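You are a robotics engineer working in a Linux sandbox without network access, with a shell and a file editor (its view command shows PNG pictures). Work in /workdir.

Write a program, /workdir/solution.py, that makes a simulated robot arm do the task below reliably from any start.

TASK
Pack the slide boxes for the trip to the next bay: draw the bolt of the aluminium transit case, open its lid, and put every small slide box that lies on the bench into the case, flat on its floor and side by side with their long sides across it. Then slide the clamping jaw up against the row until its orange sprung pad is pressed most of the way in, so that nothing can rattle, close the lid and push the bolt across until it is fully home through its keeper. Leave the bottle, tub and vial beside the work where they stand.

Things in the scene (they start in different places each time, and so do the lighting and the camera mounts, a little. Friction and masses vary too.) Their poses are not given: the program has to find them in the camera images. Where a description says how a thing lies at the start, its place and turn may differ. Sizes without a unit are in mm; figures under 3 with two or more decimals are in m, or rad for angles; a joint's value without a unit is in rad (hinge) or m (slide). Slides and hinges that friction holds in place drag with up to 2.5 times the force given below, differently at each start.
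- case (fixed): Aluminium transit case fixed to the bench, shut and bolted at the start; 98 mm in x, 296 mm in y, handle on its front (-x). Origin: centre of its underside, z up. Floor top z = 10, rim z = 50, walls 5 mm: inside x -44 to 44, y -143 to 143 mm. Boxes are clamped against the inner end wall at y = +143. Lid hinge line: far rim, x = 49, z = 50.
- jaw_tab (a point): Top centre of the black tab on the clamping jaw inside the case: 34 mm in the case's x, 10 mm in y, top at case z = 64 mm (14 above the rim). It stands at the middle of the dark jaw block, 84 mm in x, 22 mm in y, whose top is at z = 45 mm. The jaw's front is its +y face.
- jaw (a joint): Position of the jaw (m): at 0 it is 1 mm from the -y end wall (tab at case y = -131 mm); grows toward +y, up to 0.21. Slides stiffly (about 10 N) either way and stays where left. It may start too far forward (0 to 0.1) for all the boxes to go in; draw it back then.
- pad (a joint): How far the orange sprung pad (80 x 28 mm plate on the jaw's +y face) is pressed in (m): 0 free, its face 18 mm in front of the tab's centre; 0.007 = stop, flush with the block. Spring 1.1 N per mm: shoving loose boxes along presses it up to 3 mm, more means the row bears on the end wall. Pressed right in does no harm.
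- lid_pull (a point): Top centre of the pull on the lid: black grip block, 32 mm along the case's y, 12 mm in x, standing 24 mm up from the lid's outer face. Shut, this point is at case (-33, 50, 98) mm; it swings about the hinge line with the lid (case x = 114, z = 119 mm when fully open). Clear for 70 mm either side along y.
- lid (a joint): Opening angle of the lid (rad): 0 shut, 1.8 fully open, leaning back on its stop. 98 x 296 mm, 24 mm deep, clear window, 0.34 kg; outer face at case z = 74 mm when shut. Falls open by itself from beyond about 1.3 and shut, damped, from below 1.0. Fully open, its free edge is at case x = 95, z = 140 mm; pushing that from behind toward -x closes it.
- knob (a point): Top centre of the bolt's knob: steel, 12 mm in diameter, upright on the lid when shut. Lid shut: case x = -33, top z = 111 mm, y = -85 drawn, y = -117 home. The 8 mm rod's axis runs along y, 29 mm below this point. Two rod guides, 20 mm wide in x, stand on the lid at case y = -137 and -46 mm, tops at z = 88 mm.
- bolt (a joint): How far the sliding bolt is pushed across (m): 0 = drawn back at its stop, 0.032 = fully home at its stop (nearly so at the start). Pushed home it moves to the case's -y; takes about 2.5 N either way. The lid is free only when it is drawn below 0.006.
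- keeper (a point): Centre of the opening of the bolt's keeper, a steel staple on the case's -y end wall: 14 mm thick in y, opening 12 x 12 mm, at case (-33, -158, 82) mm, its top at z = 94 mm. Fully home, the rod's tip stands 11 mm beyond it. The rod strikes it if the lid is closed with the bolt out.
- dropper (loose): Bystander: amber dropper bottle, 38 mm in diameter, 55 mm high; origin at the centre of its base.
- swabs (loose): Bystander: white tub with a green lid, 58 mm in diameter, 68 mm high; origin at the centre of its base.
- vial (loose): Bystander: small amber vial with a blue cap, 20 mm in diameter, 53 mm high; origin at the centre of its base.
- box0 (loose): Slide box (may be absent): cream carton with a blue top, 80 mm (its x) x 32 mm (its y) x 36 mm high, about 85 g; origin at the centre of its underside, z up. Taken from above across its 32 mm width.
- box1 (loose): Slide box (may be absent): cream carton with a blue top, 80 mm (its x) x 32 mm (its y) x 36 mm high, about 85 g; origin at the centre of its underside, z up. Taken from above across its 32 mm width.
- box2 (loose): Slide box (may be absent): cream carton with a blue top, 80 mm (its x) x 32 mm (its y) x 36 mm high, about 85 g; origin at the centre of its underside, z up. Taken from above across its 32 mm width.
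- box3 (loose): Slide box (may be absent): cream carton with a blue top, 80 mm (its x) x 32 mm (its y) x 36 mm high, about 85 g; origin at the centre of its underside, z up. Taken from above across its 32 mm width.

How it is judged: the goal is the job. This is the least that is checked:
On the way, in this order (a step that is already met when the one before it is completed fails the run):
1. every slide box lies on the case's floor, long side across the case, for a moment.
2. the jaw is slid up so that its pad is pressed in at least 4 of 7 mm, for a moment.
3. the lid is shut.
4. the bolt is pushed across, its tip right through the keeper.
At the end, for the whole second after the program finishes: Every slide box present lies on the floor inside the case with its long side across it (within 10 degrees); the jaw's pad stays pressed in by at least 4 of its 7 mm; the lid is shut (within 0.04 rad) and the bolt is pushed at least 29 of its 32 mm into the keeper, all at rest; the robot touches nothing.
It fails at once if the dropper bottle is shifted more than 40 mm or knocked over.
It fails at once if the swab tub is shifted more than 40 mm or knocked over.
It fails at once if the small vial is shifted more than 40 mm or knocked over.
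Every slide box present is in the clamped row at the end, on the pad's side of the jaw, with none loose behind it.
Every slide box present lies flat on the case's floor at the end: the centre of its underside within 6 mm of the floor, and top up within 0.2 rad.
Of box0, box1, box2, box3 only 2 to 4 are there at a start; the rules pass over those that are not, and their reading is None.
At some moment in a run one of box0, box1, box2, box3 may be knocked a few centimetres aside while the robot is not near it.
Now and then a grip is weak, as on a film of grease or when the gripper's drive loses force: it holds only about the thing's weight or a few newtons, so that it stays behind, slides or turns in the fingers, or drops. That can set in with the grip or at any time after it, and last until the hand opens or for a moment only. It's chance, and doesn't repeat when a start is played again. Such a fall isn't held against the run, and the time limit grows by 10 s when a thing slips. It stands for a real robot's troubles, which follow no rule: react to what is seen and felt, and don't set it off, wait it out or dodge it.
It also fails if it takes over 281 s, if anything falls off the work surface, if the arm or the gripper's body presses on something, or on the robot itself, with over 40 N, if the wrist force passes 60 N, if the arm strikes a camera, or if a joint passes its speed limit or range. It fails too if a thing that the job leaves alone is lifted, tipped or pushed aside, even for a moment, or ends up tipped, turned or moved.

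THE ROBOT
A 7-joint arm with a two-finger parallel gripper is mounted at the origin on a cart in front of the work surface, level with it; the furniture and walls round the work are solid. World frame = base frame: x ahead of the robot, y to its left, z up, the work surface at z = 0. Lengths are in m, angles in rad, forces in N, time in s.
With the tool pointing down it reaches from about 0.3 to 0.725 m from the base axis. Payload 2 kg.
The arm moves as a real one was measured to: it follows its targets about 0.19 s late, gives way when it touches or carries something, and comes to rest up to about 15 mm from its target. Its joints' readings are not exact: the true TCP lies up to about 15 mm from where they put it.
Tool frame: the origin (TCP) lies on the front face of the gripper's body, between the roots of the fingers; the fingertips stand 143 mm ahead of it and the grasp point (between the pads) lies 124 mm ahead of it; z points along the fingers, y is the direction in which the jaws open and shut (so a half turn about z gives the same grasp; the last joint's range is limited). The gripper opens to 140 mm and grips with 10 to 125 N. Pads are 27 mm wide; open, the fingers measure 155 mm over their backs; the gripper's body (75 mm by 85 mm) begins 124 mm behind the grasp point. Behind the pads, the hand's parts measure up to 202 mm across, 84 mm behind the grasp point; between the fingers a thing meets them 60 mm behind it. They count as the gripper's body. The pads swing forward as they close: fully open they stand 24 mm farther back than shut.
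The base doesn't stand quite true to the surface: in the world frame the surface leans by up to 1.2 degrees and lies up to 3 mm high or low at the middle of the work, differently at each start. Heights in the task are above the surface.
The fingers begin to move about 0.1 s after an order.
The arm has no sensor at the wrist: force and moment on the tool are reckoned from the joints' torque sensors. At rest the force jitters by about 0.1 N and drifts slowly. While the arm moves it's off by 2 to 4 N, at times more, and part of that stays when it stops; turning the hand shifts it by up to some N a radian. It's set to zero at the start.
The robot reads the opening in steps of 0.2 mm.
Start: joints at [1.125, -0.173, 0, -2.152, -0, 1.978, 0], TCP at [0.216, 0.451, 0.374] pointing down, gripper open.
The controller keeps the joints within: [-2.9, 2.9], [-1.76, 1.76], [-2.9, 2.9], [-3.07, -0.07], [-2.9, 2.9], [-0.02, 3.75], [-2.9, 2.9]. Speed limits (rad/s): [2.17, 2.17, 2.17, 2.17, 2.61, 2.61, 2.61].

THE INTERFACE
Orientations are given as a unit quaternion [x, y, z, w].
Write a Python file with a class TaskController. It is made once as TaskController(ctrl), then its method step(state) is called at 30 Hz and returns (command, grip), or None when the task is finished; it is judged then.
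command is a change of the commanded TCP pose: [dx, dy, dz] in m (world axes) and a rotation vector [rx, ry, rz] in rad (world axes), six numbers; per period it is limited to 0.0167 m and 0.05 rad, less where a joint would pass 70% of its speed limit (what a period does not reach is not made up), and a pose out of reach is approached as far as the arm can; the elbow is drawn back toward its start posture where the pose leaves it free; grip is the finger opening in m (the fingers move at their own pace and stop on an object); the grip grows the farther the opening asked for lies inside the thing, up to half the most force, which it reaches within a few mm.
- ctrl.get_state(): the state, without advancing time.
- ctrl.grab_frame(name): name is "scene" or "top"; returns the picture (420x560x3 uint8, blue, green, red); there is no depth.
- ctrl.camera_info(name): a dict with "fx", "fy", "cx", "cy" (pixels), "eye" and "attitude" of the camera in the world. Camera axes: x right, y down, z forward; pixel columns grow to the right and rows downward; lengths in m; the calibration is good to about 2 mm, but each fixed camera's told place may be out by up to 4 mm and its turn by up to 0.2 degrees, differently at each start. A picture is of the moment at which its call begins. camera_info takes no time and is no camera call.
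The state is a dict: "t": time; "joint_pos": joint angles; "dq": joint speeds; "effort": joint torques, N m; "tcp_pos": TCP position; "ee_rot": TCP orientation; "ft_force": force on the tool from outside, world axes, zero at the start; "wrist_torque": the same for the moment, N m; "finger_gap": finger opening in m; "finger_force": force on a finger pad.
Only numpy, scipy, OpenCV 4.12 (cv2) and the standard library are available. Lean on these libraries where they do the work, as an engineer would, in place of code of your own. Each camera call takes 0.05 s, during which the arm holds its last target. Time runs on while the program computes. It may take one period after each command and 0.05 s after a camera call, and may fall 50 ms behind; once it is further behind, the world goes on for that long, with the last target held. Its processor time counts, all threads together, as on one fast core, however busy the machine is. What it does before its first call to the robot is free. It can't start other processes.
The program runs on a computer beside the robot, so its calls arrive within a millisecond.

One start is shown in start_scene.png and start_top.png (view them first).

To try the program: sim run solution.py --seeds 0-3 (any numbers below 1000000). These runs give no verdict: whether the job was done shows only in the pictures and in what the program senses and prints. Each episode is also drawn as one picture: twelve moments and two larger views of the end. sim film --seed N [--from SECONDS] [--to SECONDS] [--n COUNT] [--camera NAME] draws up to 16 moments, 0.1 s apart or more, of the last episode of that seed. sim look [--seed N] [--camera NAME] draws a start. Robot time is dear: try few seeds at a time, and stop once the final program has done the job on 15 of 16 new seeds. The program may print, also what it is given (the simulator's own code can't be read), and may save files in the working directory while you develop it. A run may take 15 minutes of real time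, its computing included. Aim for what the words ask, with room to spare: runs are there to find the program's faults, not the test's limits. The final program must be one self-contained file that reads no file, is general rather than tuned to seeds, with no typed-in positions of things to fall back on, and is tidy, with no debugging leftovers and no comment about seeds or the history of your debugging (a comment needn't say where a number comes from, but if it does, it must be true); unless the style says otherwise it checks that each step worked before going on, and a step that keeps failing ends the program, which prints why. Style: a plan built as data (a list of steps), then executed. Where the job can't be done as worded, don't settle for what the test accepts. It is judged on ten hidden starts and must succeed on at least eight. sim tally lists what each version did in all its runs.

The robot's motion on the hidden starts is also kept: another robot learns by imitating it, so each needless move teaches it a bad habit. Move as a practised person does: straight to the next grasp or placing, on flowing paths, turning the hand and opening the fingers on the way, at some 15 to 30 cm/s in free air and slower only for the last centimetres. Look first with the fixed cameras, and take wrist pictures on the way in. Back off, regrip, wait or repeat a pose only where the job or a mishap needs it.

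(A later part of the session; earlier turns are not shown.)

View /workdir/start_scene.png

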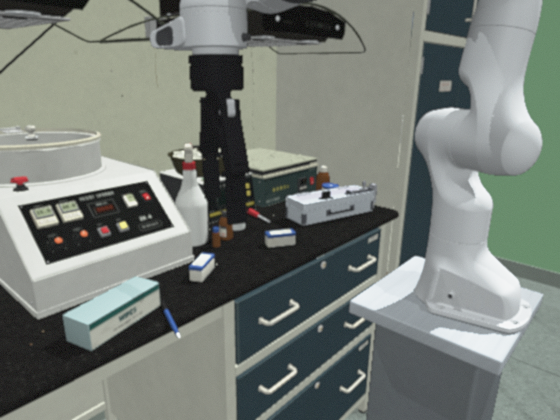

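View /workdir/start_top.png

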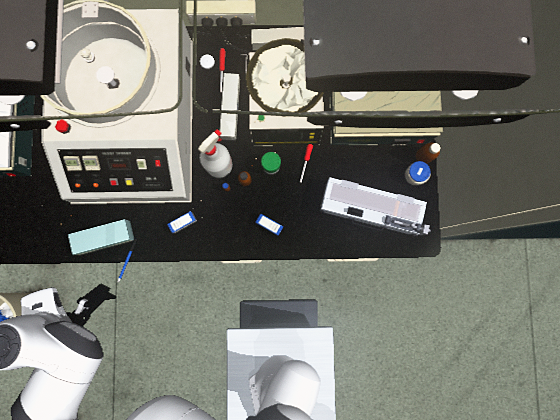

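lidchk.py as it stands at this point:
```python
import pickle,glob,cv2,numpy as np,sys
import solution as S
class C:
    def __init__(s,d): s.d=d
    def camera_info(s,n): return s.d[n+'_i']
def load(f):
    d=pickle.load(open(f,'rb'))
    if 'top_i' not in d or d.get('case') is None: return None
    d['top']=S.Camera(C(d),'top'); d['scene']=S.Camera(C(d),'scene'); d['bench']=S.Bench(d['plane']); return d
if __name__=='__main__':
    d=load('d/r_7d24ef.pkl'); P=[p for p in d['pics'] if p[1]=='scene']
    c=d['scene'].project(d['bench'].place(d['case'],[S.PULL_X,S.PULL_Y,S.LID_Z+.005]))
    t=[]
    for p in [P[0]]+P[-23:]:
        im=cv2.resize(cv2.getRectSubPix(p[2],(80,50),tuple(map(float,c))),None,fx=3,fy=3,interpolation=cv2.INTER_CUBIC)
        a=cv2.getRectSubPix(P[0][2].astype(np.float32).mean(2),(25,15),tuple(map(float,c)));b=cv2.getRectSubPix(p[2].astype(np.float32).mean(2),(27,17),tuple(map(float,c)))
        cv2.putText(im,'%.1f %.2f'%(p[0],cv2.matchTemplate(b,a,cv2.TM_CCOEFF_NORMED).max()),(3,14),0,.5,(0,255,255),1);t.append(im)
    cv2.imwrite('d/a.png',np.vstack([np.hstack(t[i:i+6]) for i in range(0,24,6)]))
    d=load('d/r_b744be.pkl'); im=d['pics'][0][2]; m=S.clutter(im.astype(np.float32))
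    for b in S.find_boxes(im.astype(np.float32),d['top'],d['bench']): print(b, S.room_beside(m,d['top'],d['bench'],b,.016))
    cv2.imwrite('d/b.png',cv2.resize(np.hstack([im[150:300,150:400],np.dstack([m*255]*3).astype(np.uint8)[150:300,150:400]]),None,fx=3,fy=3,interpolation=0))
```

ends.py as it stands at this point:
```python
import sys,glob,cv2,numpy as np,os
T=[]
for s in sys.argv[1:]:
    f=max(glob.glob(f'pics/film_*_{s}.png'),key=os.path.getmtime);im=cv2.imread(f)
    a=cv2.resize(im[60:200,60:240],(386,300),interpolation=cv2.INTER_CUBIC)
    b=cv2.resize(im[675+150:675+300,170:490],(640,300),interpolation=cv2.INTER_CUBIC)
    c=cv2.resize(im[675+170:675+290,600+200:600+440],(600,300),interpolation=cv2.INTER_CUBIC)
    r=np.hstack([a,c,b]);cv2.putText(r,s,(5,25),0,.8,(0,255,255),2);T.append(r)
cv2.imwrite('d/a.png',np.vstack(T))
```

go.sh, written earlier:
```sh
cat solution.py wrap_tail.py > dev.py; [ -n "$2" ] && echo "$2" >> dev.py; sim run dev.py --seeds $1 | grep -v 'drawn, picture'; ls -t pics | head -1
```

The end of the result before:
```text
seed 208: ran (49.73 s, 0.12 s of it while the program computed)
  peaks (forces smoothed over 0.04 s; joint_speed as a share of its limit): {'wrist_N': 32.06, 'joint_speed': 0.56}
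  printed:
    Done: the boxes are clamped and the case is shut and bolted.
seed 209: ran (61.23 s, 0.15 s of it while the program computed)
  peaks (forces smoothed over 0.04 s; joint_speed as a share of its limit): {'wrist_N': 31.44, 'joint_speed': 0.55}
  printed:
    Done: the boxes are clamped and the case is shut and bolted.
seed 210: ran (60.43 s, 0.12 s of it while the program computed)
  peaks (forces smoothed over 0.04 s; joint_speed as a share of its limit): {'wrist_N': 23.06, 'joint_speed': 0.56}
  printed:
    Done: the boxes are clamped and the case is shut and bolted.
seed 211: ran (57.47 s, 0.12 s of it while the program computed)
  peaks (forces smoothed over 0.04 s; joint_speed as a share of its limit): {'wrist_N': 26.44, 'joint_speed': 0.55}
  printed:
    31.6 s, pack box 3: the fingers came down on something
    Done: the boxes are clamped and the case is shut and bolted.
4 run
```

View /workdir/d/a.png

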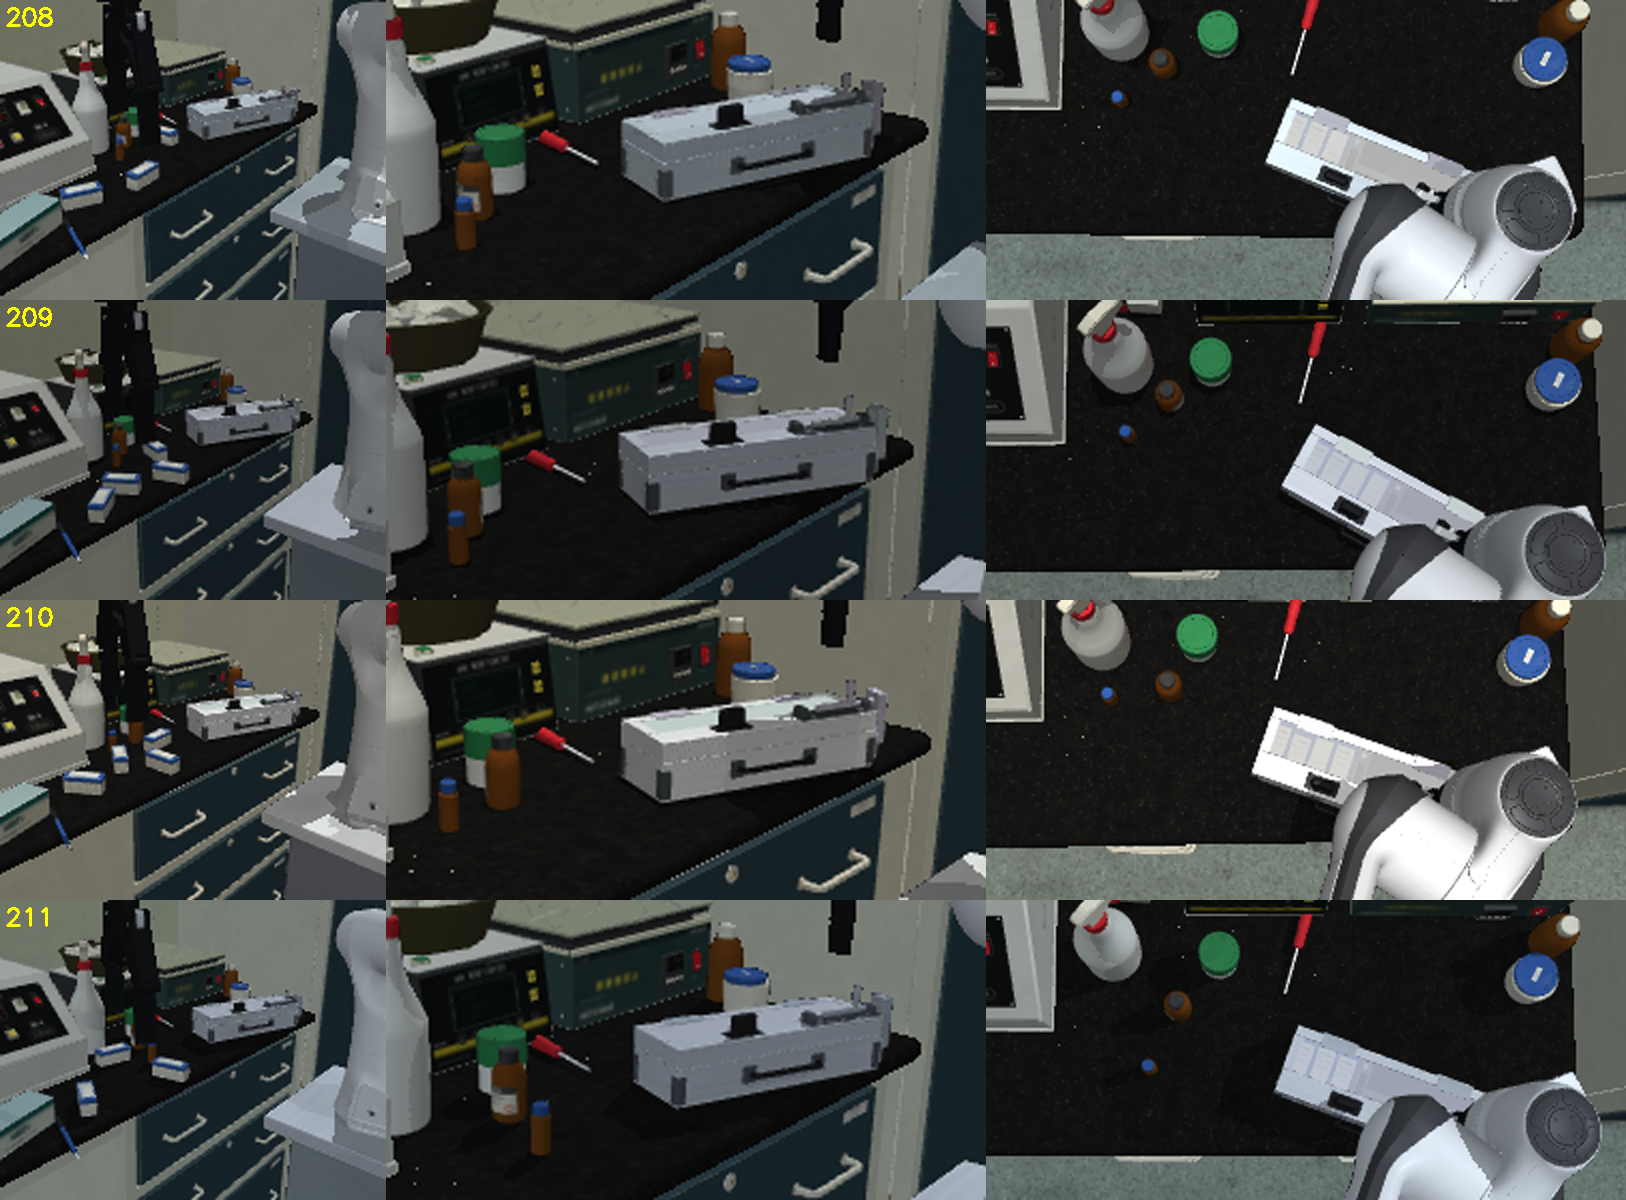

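```bash
cd /workdir && sim film --seed 211 --from 26 --to 35 --n 16 --camera top; sim film --seed 211 --from 29.5 --to 32.5 --n 16; python3 - <<'E'
import cv2,glob,os,numpy as np
f=sorted(glob.glob('pics/part_*_211.png'),key=os.path.getmtime)
a,b=cv2.imread(f[-2]),cv2.imread(f[-1])
def crop(im,y0,y1,x0,x1):
    T=[cv2.resize(im[r*225+y0:r*225+y1,c*300+x0:c*300+x1],None,fx=3,fy=3,interpolation=cv2.INTER_CUBIC) for r in range(4) for c in range(4)]
    return np.vstack([np.hstack(T[i:i+4]) for i in range(0,16,4)])
cv2.imwrite('d/a.png',crop(a,75,150,60,190));cv2.imwrite('d/b.png',crop(b,100,180,60,190))
E
```

View /workdir/d/a.png

View /workdir/d/b.png

```text
picture: /workdir/pics/part_7_211.png
picture: /workdir/pics/part_8_211.png
```

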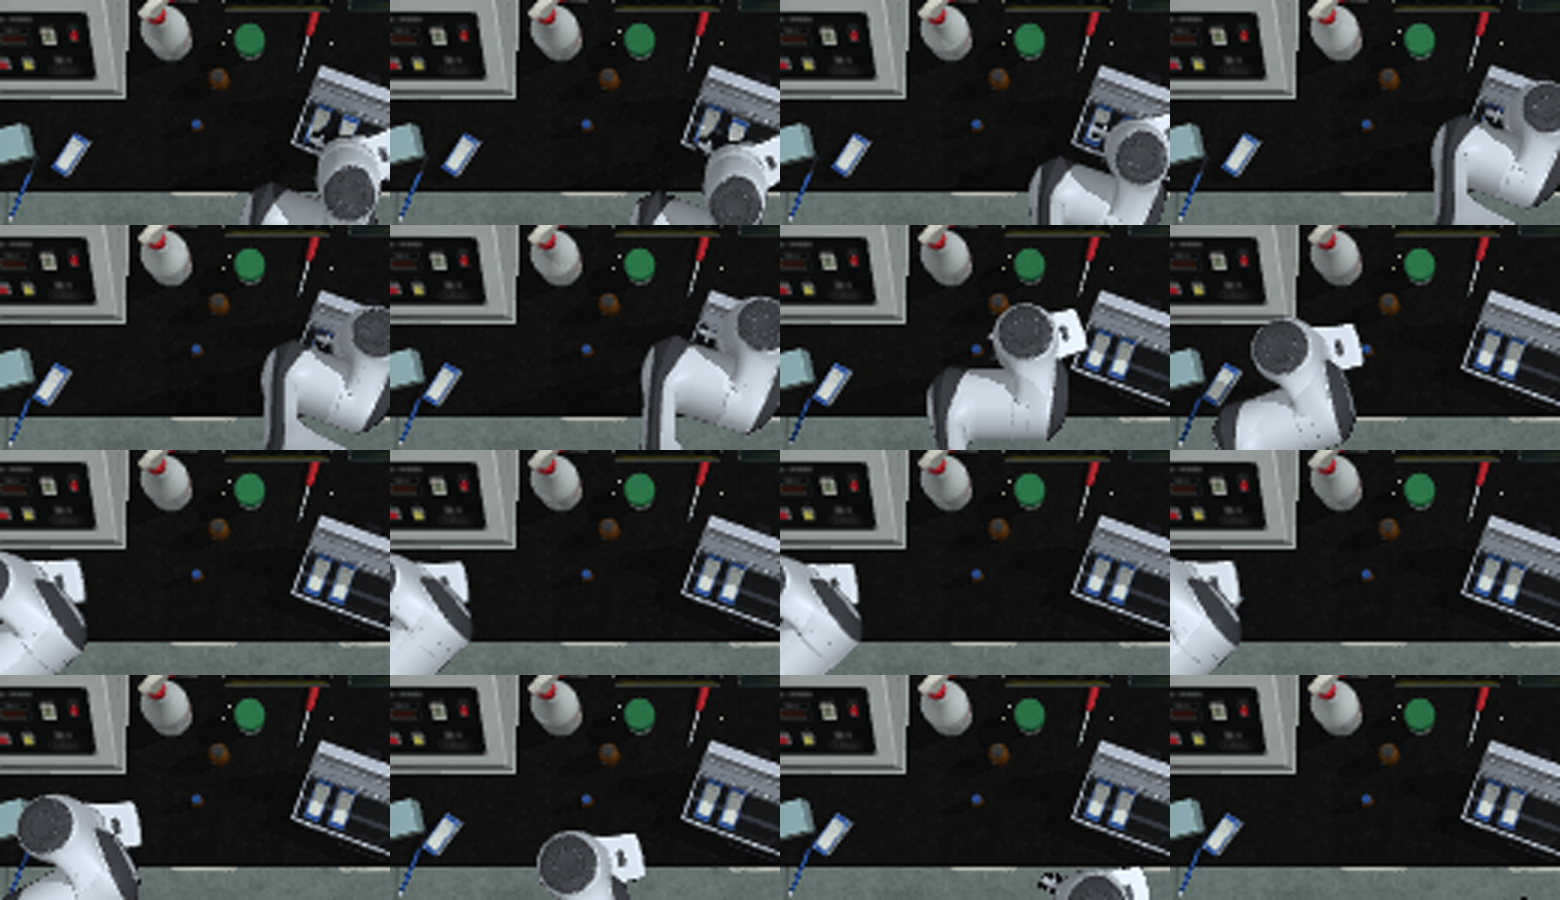

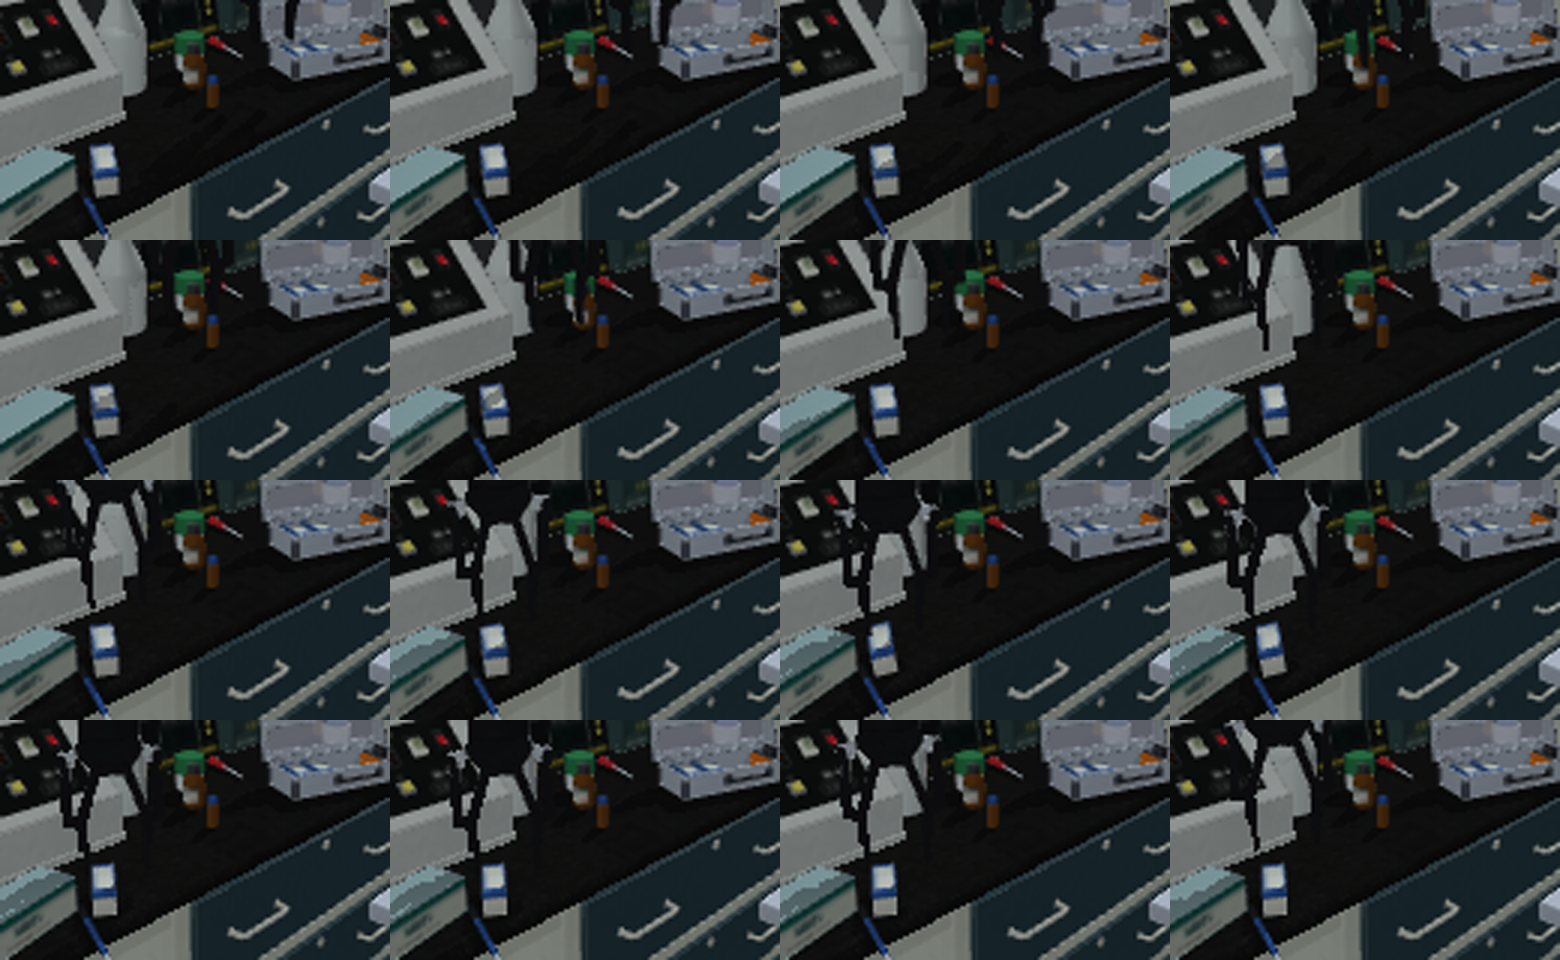

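```bash
cd /workdir && sh go.sh 211 | tee d/o.txt; K=$(grep -o 'key [0-9a-f]*' d/o.txt | cut -c5-); python3 - $K <<'E'
import sys
from lidchk import *
d=load(f'd/r_{sys.argv[1]}.pkl')
for t,n,im,st in d['pics']:
    if n=='top':
        I=im.astype(np.float32); B=S.find_boxes(I,d['top'],d['bench'])
        print('%.2f'%t,[(b.round(3).tolist(),S.room_beside(S.clutter(I),d['top'],d['bench'],b,.016).round(3).tolist()) for b in B if b[1]>.25]); last=[b for b in B if b[1]>.25] or last
    elif t>0 and 'last' in dir(): print('   scene %.2f'%t,[S.match_box(im.astype(np.float32),d['scene'],d['bench'],b) for b in last])
for l in d['log']:
    if 30.5<l['t']<32.3 or 38<l['t']<40: print('%.2f'%l['t'],(l['w']*1e3).round(),(l['due'][:3]*1e3).round(),l['f'].round(),round(l['gap']*1e3,1)) if int(l['t']*30)%3==0 else 0
E
```

```text
seed 211: ran (53.12 s, 0.2 s of it while the program computed)
  peaks (forces smoothed over 0.04 s; joint_speed as a share of its limit): {'wrist_N': 26.46, 'joint_speed': 0.55}
  printed:
    15.4 s, pack box 1: it slipped out of the fingers
    Done: the boxes are clamped and the case is shut and bolted.
     | 0.0 survey the bench | 0.3 draw the bolt | 6.4 open the lid off[ 3. -6. -2.] n=3 jaw=0.044 case[ 0.44 -0.21 -0.35] | 11.8 pack box 1 | 15.4 pack box 1 x=-7.2 z=20.9 | 22.1 pack box 2 x=-5.0 z=22.7 | 30.8 pack box 3 x=-4.1 z=19.7 | 40.7 clamp the row y=27.1 | 45.4 close the lid (jaw err 1.1) | 48.5 push the bolt home y=-105.7
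    key fe61bb changed px near bystanders 0
1 run
film_85_211.png
0.00 [([0.424, 0.363, -0.563, 1.014], [0.04, 0.04])]
   scene 3.55 [(array([-0.25, -0.25]), 0.9712421298027039)]
   scene 11.57 [(array([-0.25, -0.25]), 0.9605821371078491)]
11.75 [([0.425, 0.363, -0.564, 1.007], [0.04, 0.04])]
   scene 11.75 [(array([-0.25,  0.  ]), 0.9624667167663574)]
   scene 13.02 [(array([-0.25, -0.25]), 0.971767008304596)]
14.33 [([0.424, 0.363, -0.564, 1.011], [0.04, 0.04])]
   scene 15.42 [(array([-0.25, -0.25]), 0.9717853665351868)]
15.42 [([0.424, 0.363, -0.564, 1.014], [0.04, 0.04])]
   scene 15.62 [(array([-0.25, -0.25]), 0.9721115231513977)]
16.93 [([0.424, 0.363, -0.563, 1.014], [0.04, 0.04])]
22.08 [([0.424, 0.363, -0.562, 1.012], [0.04, 0.04])]
   scene 22.08 [(array([-0.25, -0.25]), 0.9722923636436462)]
   scene 23.82 [(array([-0.25,  0.  ]), 0.932730495929718)]
25.37 []
30.78 [([0.415, 0.4, -0.557, 1.011], [0.04, 0.018])]
   scene 30.78 [(array([-0.25, -0.5 ]), 0.9712510108947754)]
   scene 33.18 [(array([-0.25, -0.5 ]), 0.9704620242118835)]
34.53 []
40.68 []
   scene 48.30 [(array([ 0.5, -8. ]), 0.10434042662382126)]
   scene 48.45 [(array([1.5 , 3.75]), 0.10374340415000916)]
51.63 []
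   scene 51.63 [(array([-4.5, -5.5]), 0.1132885292172432)]
30.52 [ 467. -157.   21.] [ 466. -156.   19.] [ 2. -3.  5.] 28.9
30.62 [ 467. -157.   21.] [ 466. -156.   21.] [ 0. -3.  9.] 28.9
30.72 [ 467. -157.   21.] [ 466. -156.   21.] [ 2. -3.  2.] 38.6
30.92 [ 467. -157.   21.] [ 466. -156.   21.] [ 2. -2.  2.] 38.9
31.02 [ 467. -157.   21.] [ 466. -156.   22.] [ 2. -2.  2.] 38.9
31.12 [ 466. -157.   22.] [ 466. -156.   24.] [ 1. -3.  1.] 38.9
31.22 [ 467. -157.   27.] [ 466. -156.   31.] [ 2. -2. -1.] 38.9
31.32 [ 469. -158.   40.] [ 466. -156.   44.] [ 2. -2. -1.] 38.9
31.42 [ 471. -157.   59.] [ 466. -155.   61.] [ 3. -1.  0.] 38.9
31.52 [ 470. -151.   78.] [ 466. -149.   76.] [ 1. -0.  2.] 38.9
31.62 [ 469. -140.   91.] [ 465. -135.   87.] [ 2. -1.  2.] 50.7
31.72 [ 467. -118.   95.] [ 463. -114.   92.] [ 2. -2.  3.] 50.7
31.82 [464. -87.  94.] [460. -87.  94.] [ 2. -2.  1.] 50.7
31.92 [461. -55.  92.] [458. -59.  94.] [ 1. -1. -1.] 50.7
32.02 [459. -26.  93.] [456. -31.  95.] [-0. -1. -1.] 50.7
32.12 [457.  -1.  95.] [453.  -3.  96.] [ 1. -1.  1.] 50.7
32.22 [454.  25.  96.] [451.  25.  97.] [ 2. -2.  1.] 50.7
38.02 [ 442. -185.  107.] [ 446. -186.  105.] [ 1. -2. -0.] 30.8
38.12 [ 444. -192.  102.] [ 447. -195.  101.] [ 1. -2.  1.] 30.8
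38.22 [ 445. -194.   94.] [ 447. -199.   94.] [ 0. -1. -1.] 30.8
38.32 [ 446. -196.   85.] [ 448. -200.   85.] [ 1. -2. -0.] 30.8
38.42 [ 447. -198.   75.] [ 448. -200.   77.] [ 1. -3. -0.] 30.8
38.52 [ 446. -199.   67.] [ 448. -200.   69.] [ 1. -3. -0.] 30.8
38.62 [ 445. -199.   61.] [ 447. -200.   63.] [ 2. -2.  1.] 30.8
38.72 [ 445. -199.   59.] [ 445. -199.   60.] [ 2. -1.  2.] 30.8
38.82 [ 444. -199.   59.] [ 442. -198.   59.] [ 3. -1.  2.] 30.8
38.92 [ 443. -199.   59.] [ 443. -198.   59.] [ 5. -1.  2.] 29.1
39.02 [ 442. -199.   61.] [ 443. -198.   59.] [ 3. -0.  2.] 29.1
39.12 [ 443. -199.   61.] [ 443. -198.   59.] [ 3. -0.  2.] 29.1
39.22 [ 442. -200.   61.] [ 443. -198.   59.] [ 3. -0.  2.] 29.1
39.32 [ 443. -199.   60.] [ 444. -198.   57.] [ 3. -2.  3.] 29.1
39.42 [ 443. -199.   58.] [ 444. -199.   55.] [ 3. -1.  4.] 29.1
39.52 [ 444. -199.   55.] [ 445. -199.   52.] [ 3. -2.  4.] 29.1
39.62 [ 445. -199.   50.] [ 446. -199.   48.] [ 3. -2.  4.] 29.1
39.72 [ 445. -200.   45.] [ 447. -200.   43.] [ 5. -2.  4.] 29.1
39.82 [ 446. -199.   39.] [ 448. -200.   39.] [ 4. -0.  2.] 29.1
39.92 [ 446. -198.   32.] [ 449. -201.   35.] [2. 1. 1.] 29.1
```

```bash
cd /workdir && sim run solution.py --seeds 212-215 | grep -v drawn; python3 ends.py 212 213 214 215
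```

View /workdir/d/a.png

```text
seed 212: ran (40.31 s, 0.12 s of it while the program computed)
  peaks (forces smoothed over 0.04 s; joint_speed as a share of its limit): {'wrist_N': 27.18, 'joint_speed': 0.55}
  printed:
    Done: the boxes are clamped and the case is shut and bolted.
seed 213: ran (61.95 s, 0.13 s of it while the program computed)
  peaks (forces smoothed over 0.04 s; joint_speed as a share of its limit): {'wrist_N': 33.31, 'joint_speed': 0.56}
  printed:
    Done: the boxes are clamped and the case is shut and bolted.
seed 214: ran (50.17 s, 0.12 s of it while the program computed)
  peaks (forces smoothed over 0.04 s; joint_speed as a share of its limit): {'wrist_N': 26.46, 'joint_speed': 0.55}
  printed:
    Done: the boxes are clamped and the case is shut and bolted.
seed 215: ran (52.53 s, 0.14 s of it while the program computed)
  peaks (forces smoothed over 0.04 s; joint_speed as a share of its limit): {'wrist_N': 30.79, 'joint_speed': 0.57}
  printed:
    Done: the boxes are clamped and the case is shut and bolted.
4 run
```

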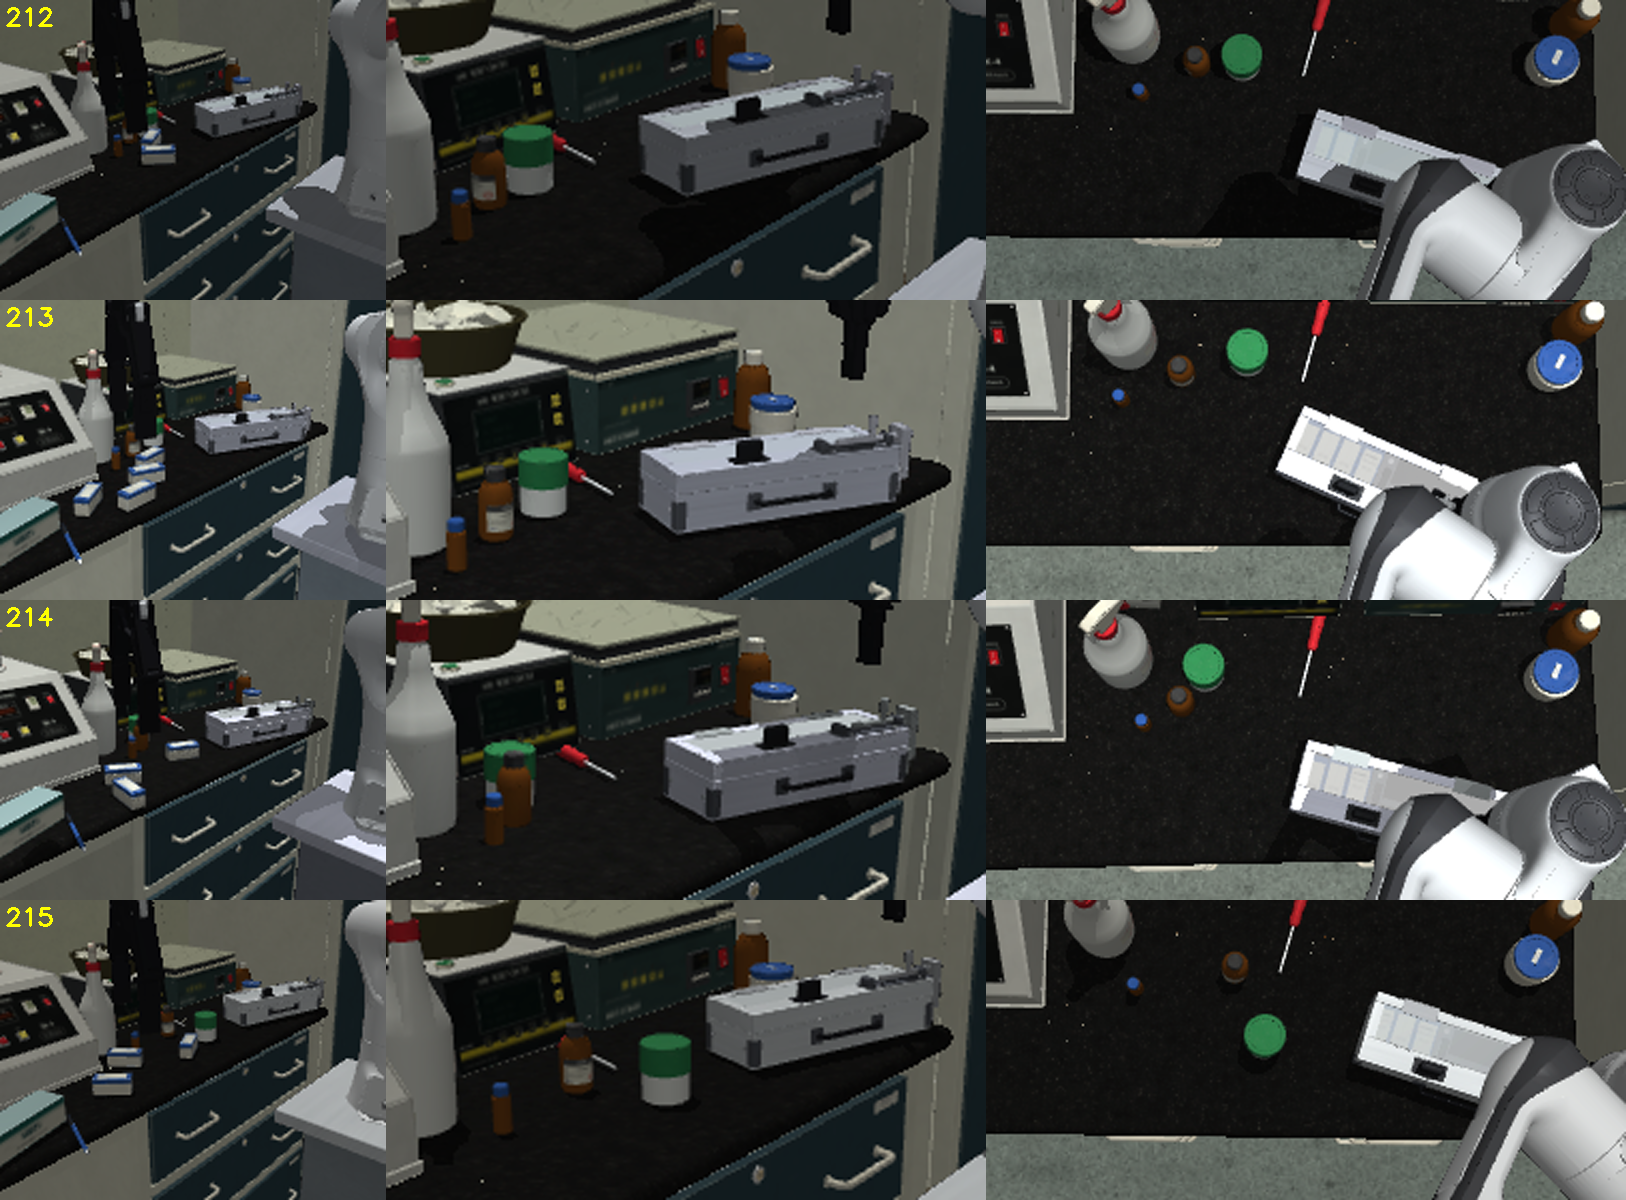

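```bash
cd /workdir && sim run solution.py --seeds 216-219 | grep -v drawn; python3 ends.py 216 217 218 219; md5sum solution.py; sim tally | tail -25
```

View /workdir/d/a.png

```text
seed 216: ran (60.45 s, 0.17 s of it while the program computed)
  peaks (forces smoothed over 0.04 s; joint_speed as a share of its limit): {'wrist_N': 31.71, 'joint_speed': 0.55}
  printed:
    Done: the boxes are clamped and the case is shut and bolted.
seed 217: ran (72.73 s, 0.15 s of it while the program computed)
  peaks (forces smoothed over 0.04 s; joint_speed as a share of its limit): {'wrist_N': 26.39, 'joint_speed': 0.58}
  printed:
    39.5 s, pack box 4: there is no room for the fingers beside the box
    Done: the boxes are clamped and the case is shut and bolted.
seed 218: ran (41.81 s, 0.12 s of it while the program computed)
  peaks (forces smoothed over 0.04 s; joint_speed as a share of its limit): {'wrist_N': 27.97, 'joint_speed': 0.56}
  printed:
    Done: the boxes are clamped and the case is shut and bolted.
seed 219: ran (72.54 s, 0.14 s of it while the program computed)
  peaks (forces smoothed over 0.04 s; joint_speed as a share of its limit): {'wrist_N': 28.93, 'joint_speed': 0.66}
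  printed:
    37.5 s, pack box 4: there is no room for the fingers beside the box
    Done: the boxes are clamped and the case is shut and bolted.
4 run
6c27b3d09a7de031d7dec154b1dd0fba  solution.py
versions 1-11: 26 runs
version 12, dev.py: 6 runs, on seeds 8-13; peak wrist force 22 N, highest fall 0 mm, largest shift of a thing to be left alone 1 mm
version 13, dev.py: 4 runs, on seeds 8-11; peak wrist force 48 N, highest fall 0 mm, largest shift of a thing to be left alone 0 mm
version 14, dev.py: 2 runs, on seeds 1,4; peak wrist force 29 N, highest fall 0 mm, largest shift of a thing to be left alone 0 mm
version 15, dev.py: 2 runs, on seeds 0-1; peak wrist force 30 N, highest fall 0 mm, largest shift of a thing to be left alone 0 mm
version 16, dev2.py: 24 runs, on seeds 100-123; peak wrist force 0 N, highest fall 0 mm, largest shift of a thing to be left alone 0 mm
version 17, dev.py: 4 runs, on seeds 100,112,115,120; peak wrist force 30 N, highest fall 0 mm, largest shift of a thing to be left alone 0 mm
version 18, dev.py: 1 runs, on seeds 1; peak wrist force 34 N, highest fall 0 mm, largest shift of a thing to be left alone 0 mm
version 19, dev.py: 1 runs, on seeds 1; peak wrist force 30 N, highest fall 0 mm, largest shift of a thing to be left alone 0 mm
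version 20, solution.py: 4 runs, on seeds 200-203; peak wrist force 31 N, highest fall 23 mm, largest shift of a thing to be left alone 0 mm
version 21, dev.py: 2 runs, on seeds 200,203; peak wrist force 31 N, highest fall 0 mm, largest shift of a thing to be left alone 0 mm
version 22, solution.py as it stands: 16 runs, on seeds 204-219; peak wrist force 33 N, highest fall 0 mm, largest shift of a thing to be left alone 0 mm
version 23, dev.py: 1 runs, on seeds 211; peak wrist force 26 N, highest fall 0 mm, largest shift of a thing to be left alone 0 mm
```

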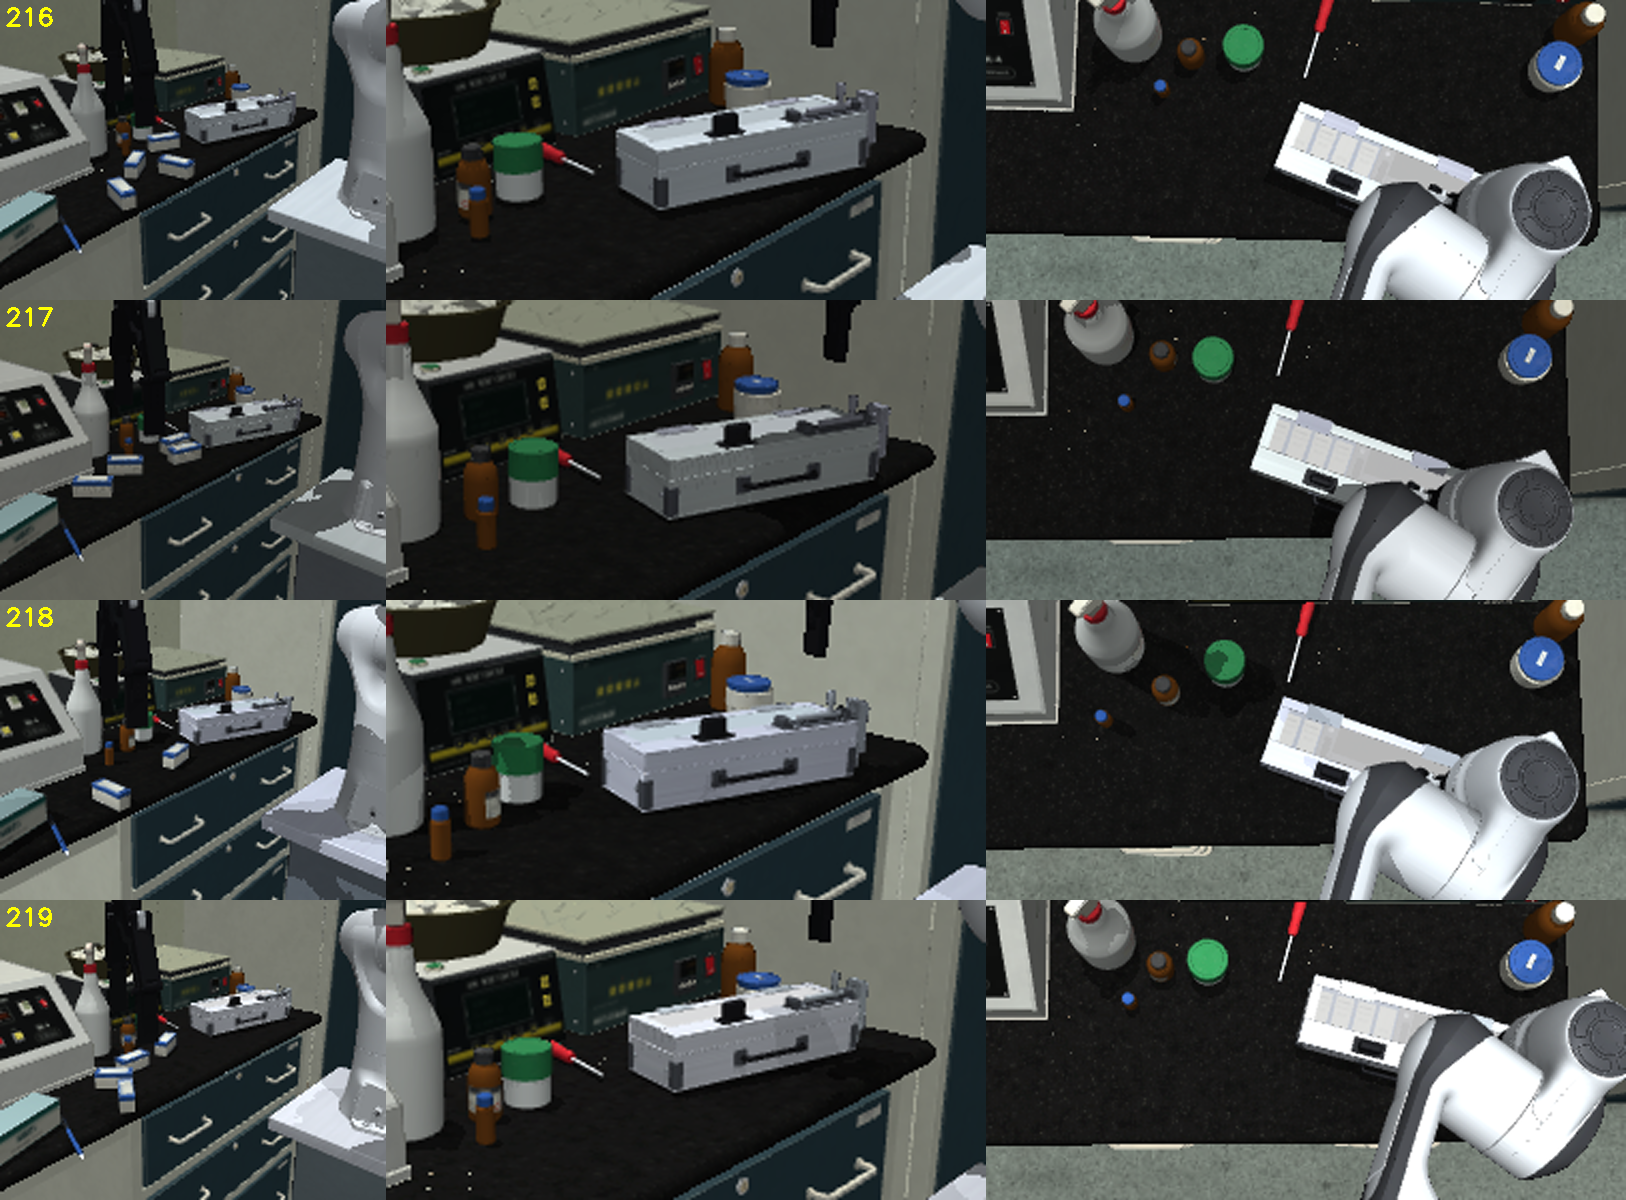

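```bash
cd /workdir && sim film --seed 217 --from 0 --to 54 --n 16 --camera top; sim film --seed 219 --from 0 --to 54 --n 16 --camera top; python3 - <<'E'
import cv2,glob,os,numpy as np
def crop(im,y0,y1,x0,x1):
    T=[cv2.resize(im[r*225+y0:r*225+y1,c*300+x0:c*300+x1],None,fx=3,fy=3,interpolation=cv2.INTER_CUBIC) for r in range(4) for c in range(4)]
    return np.vstack([np.hstack(T[i:i+4]) for i in range(0,16,4)])
for s,o in((217,'a'),(219,'b')):
    cv2.imwrite(f'd/{o}.png',crop(cv2.imread(max(glob.glob(f'pics/part_*_{s}.png'),key=os.path.getmtime)),75,150,50,180))
E
```

View /workdir/d/a.png

View /workdir/d/b.png

```text
picture: /workdir/pics/part_9_217.png
picture: /workdir/pics/part_10_219.png
```

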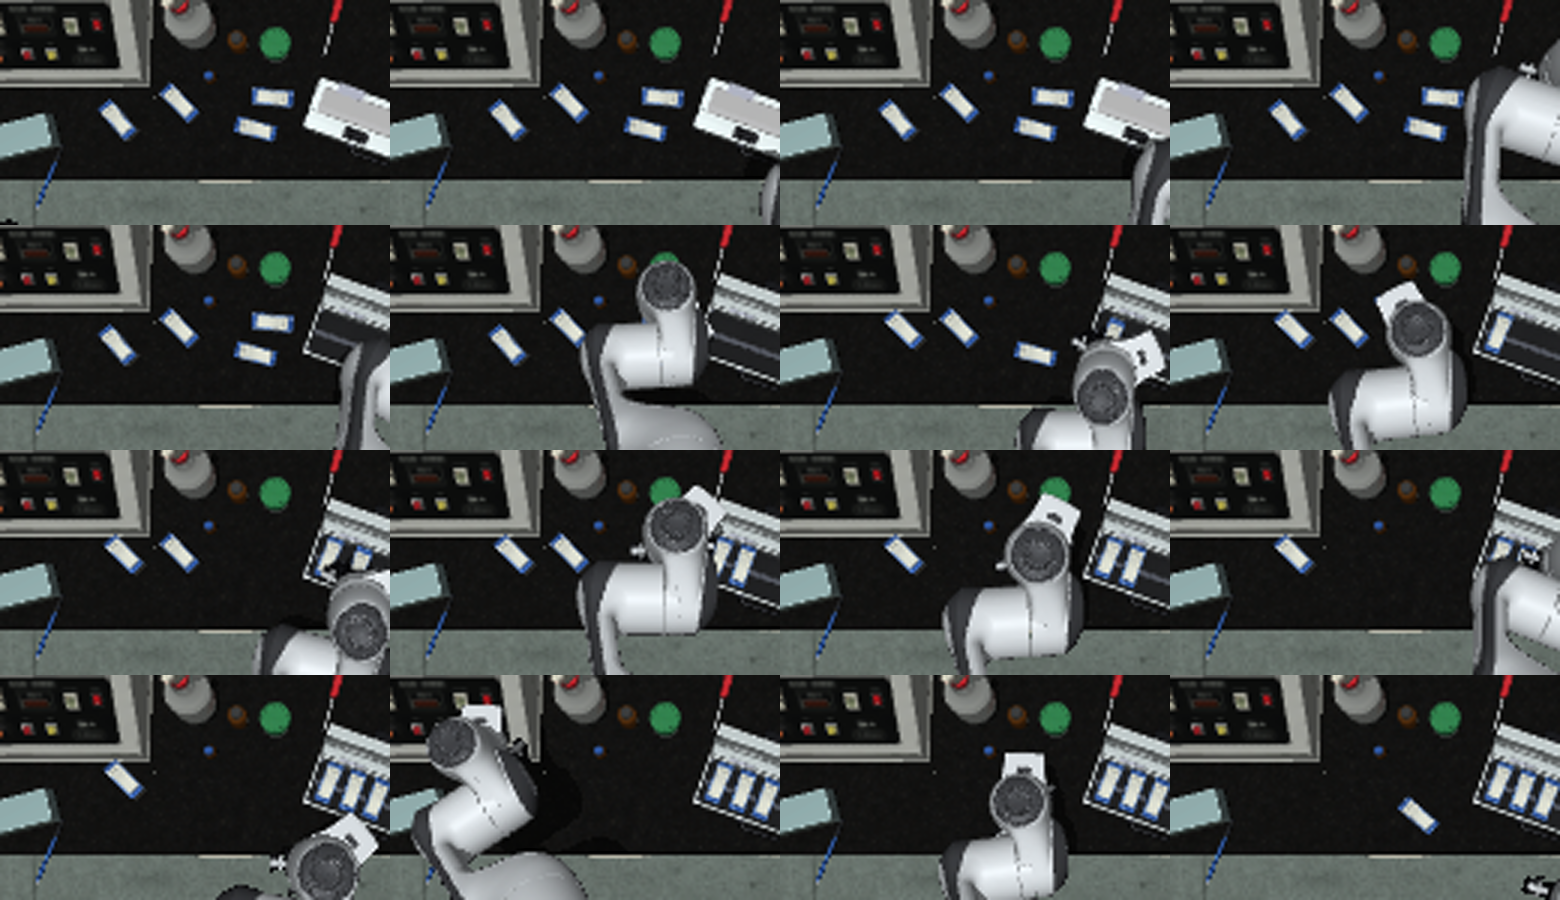

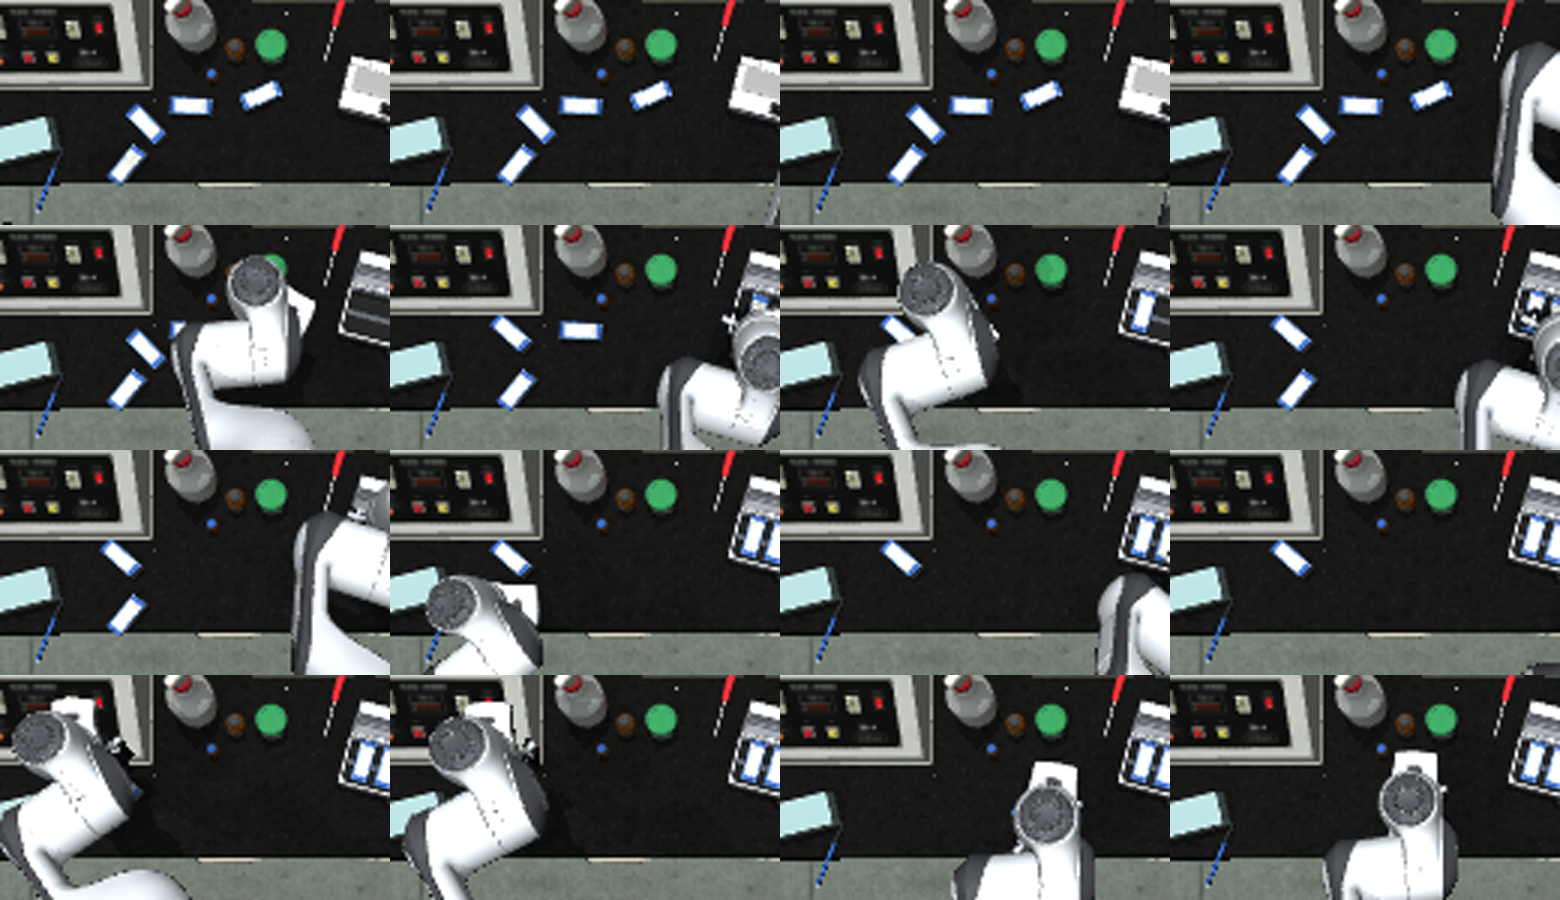

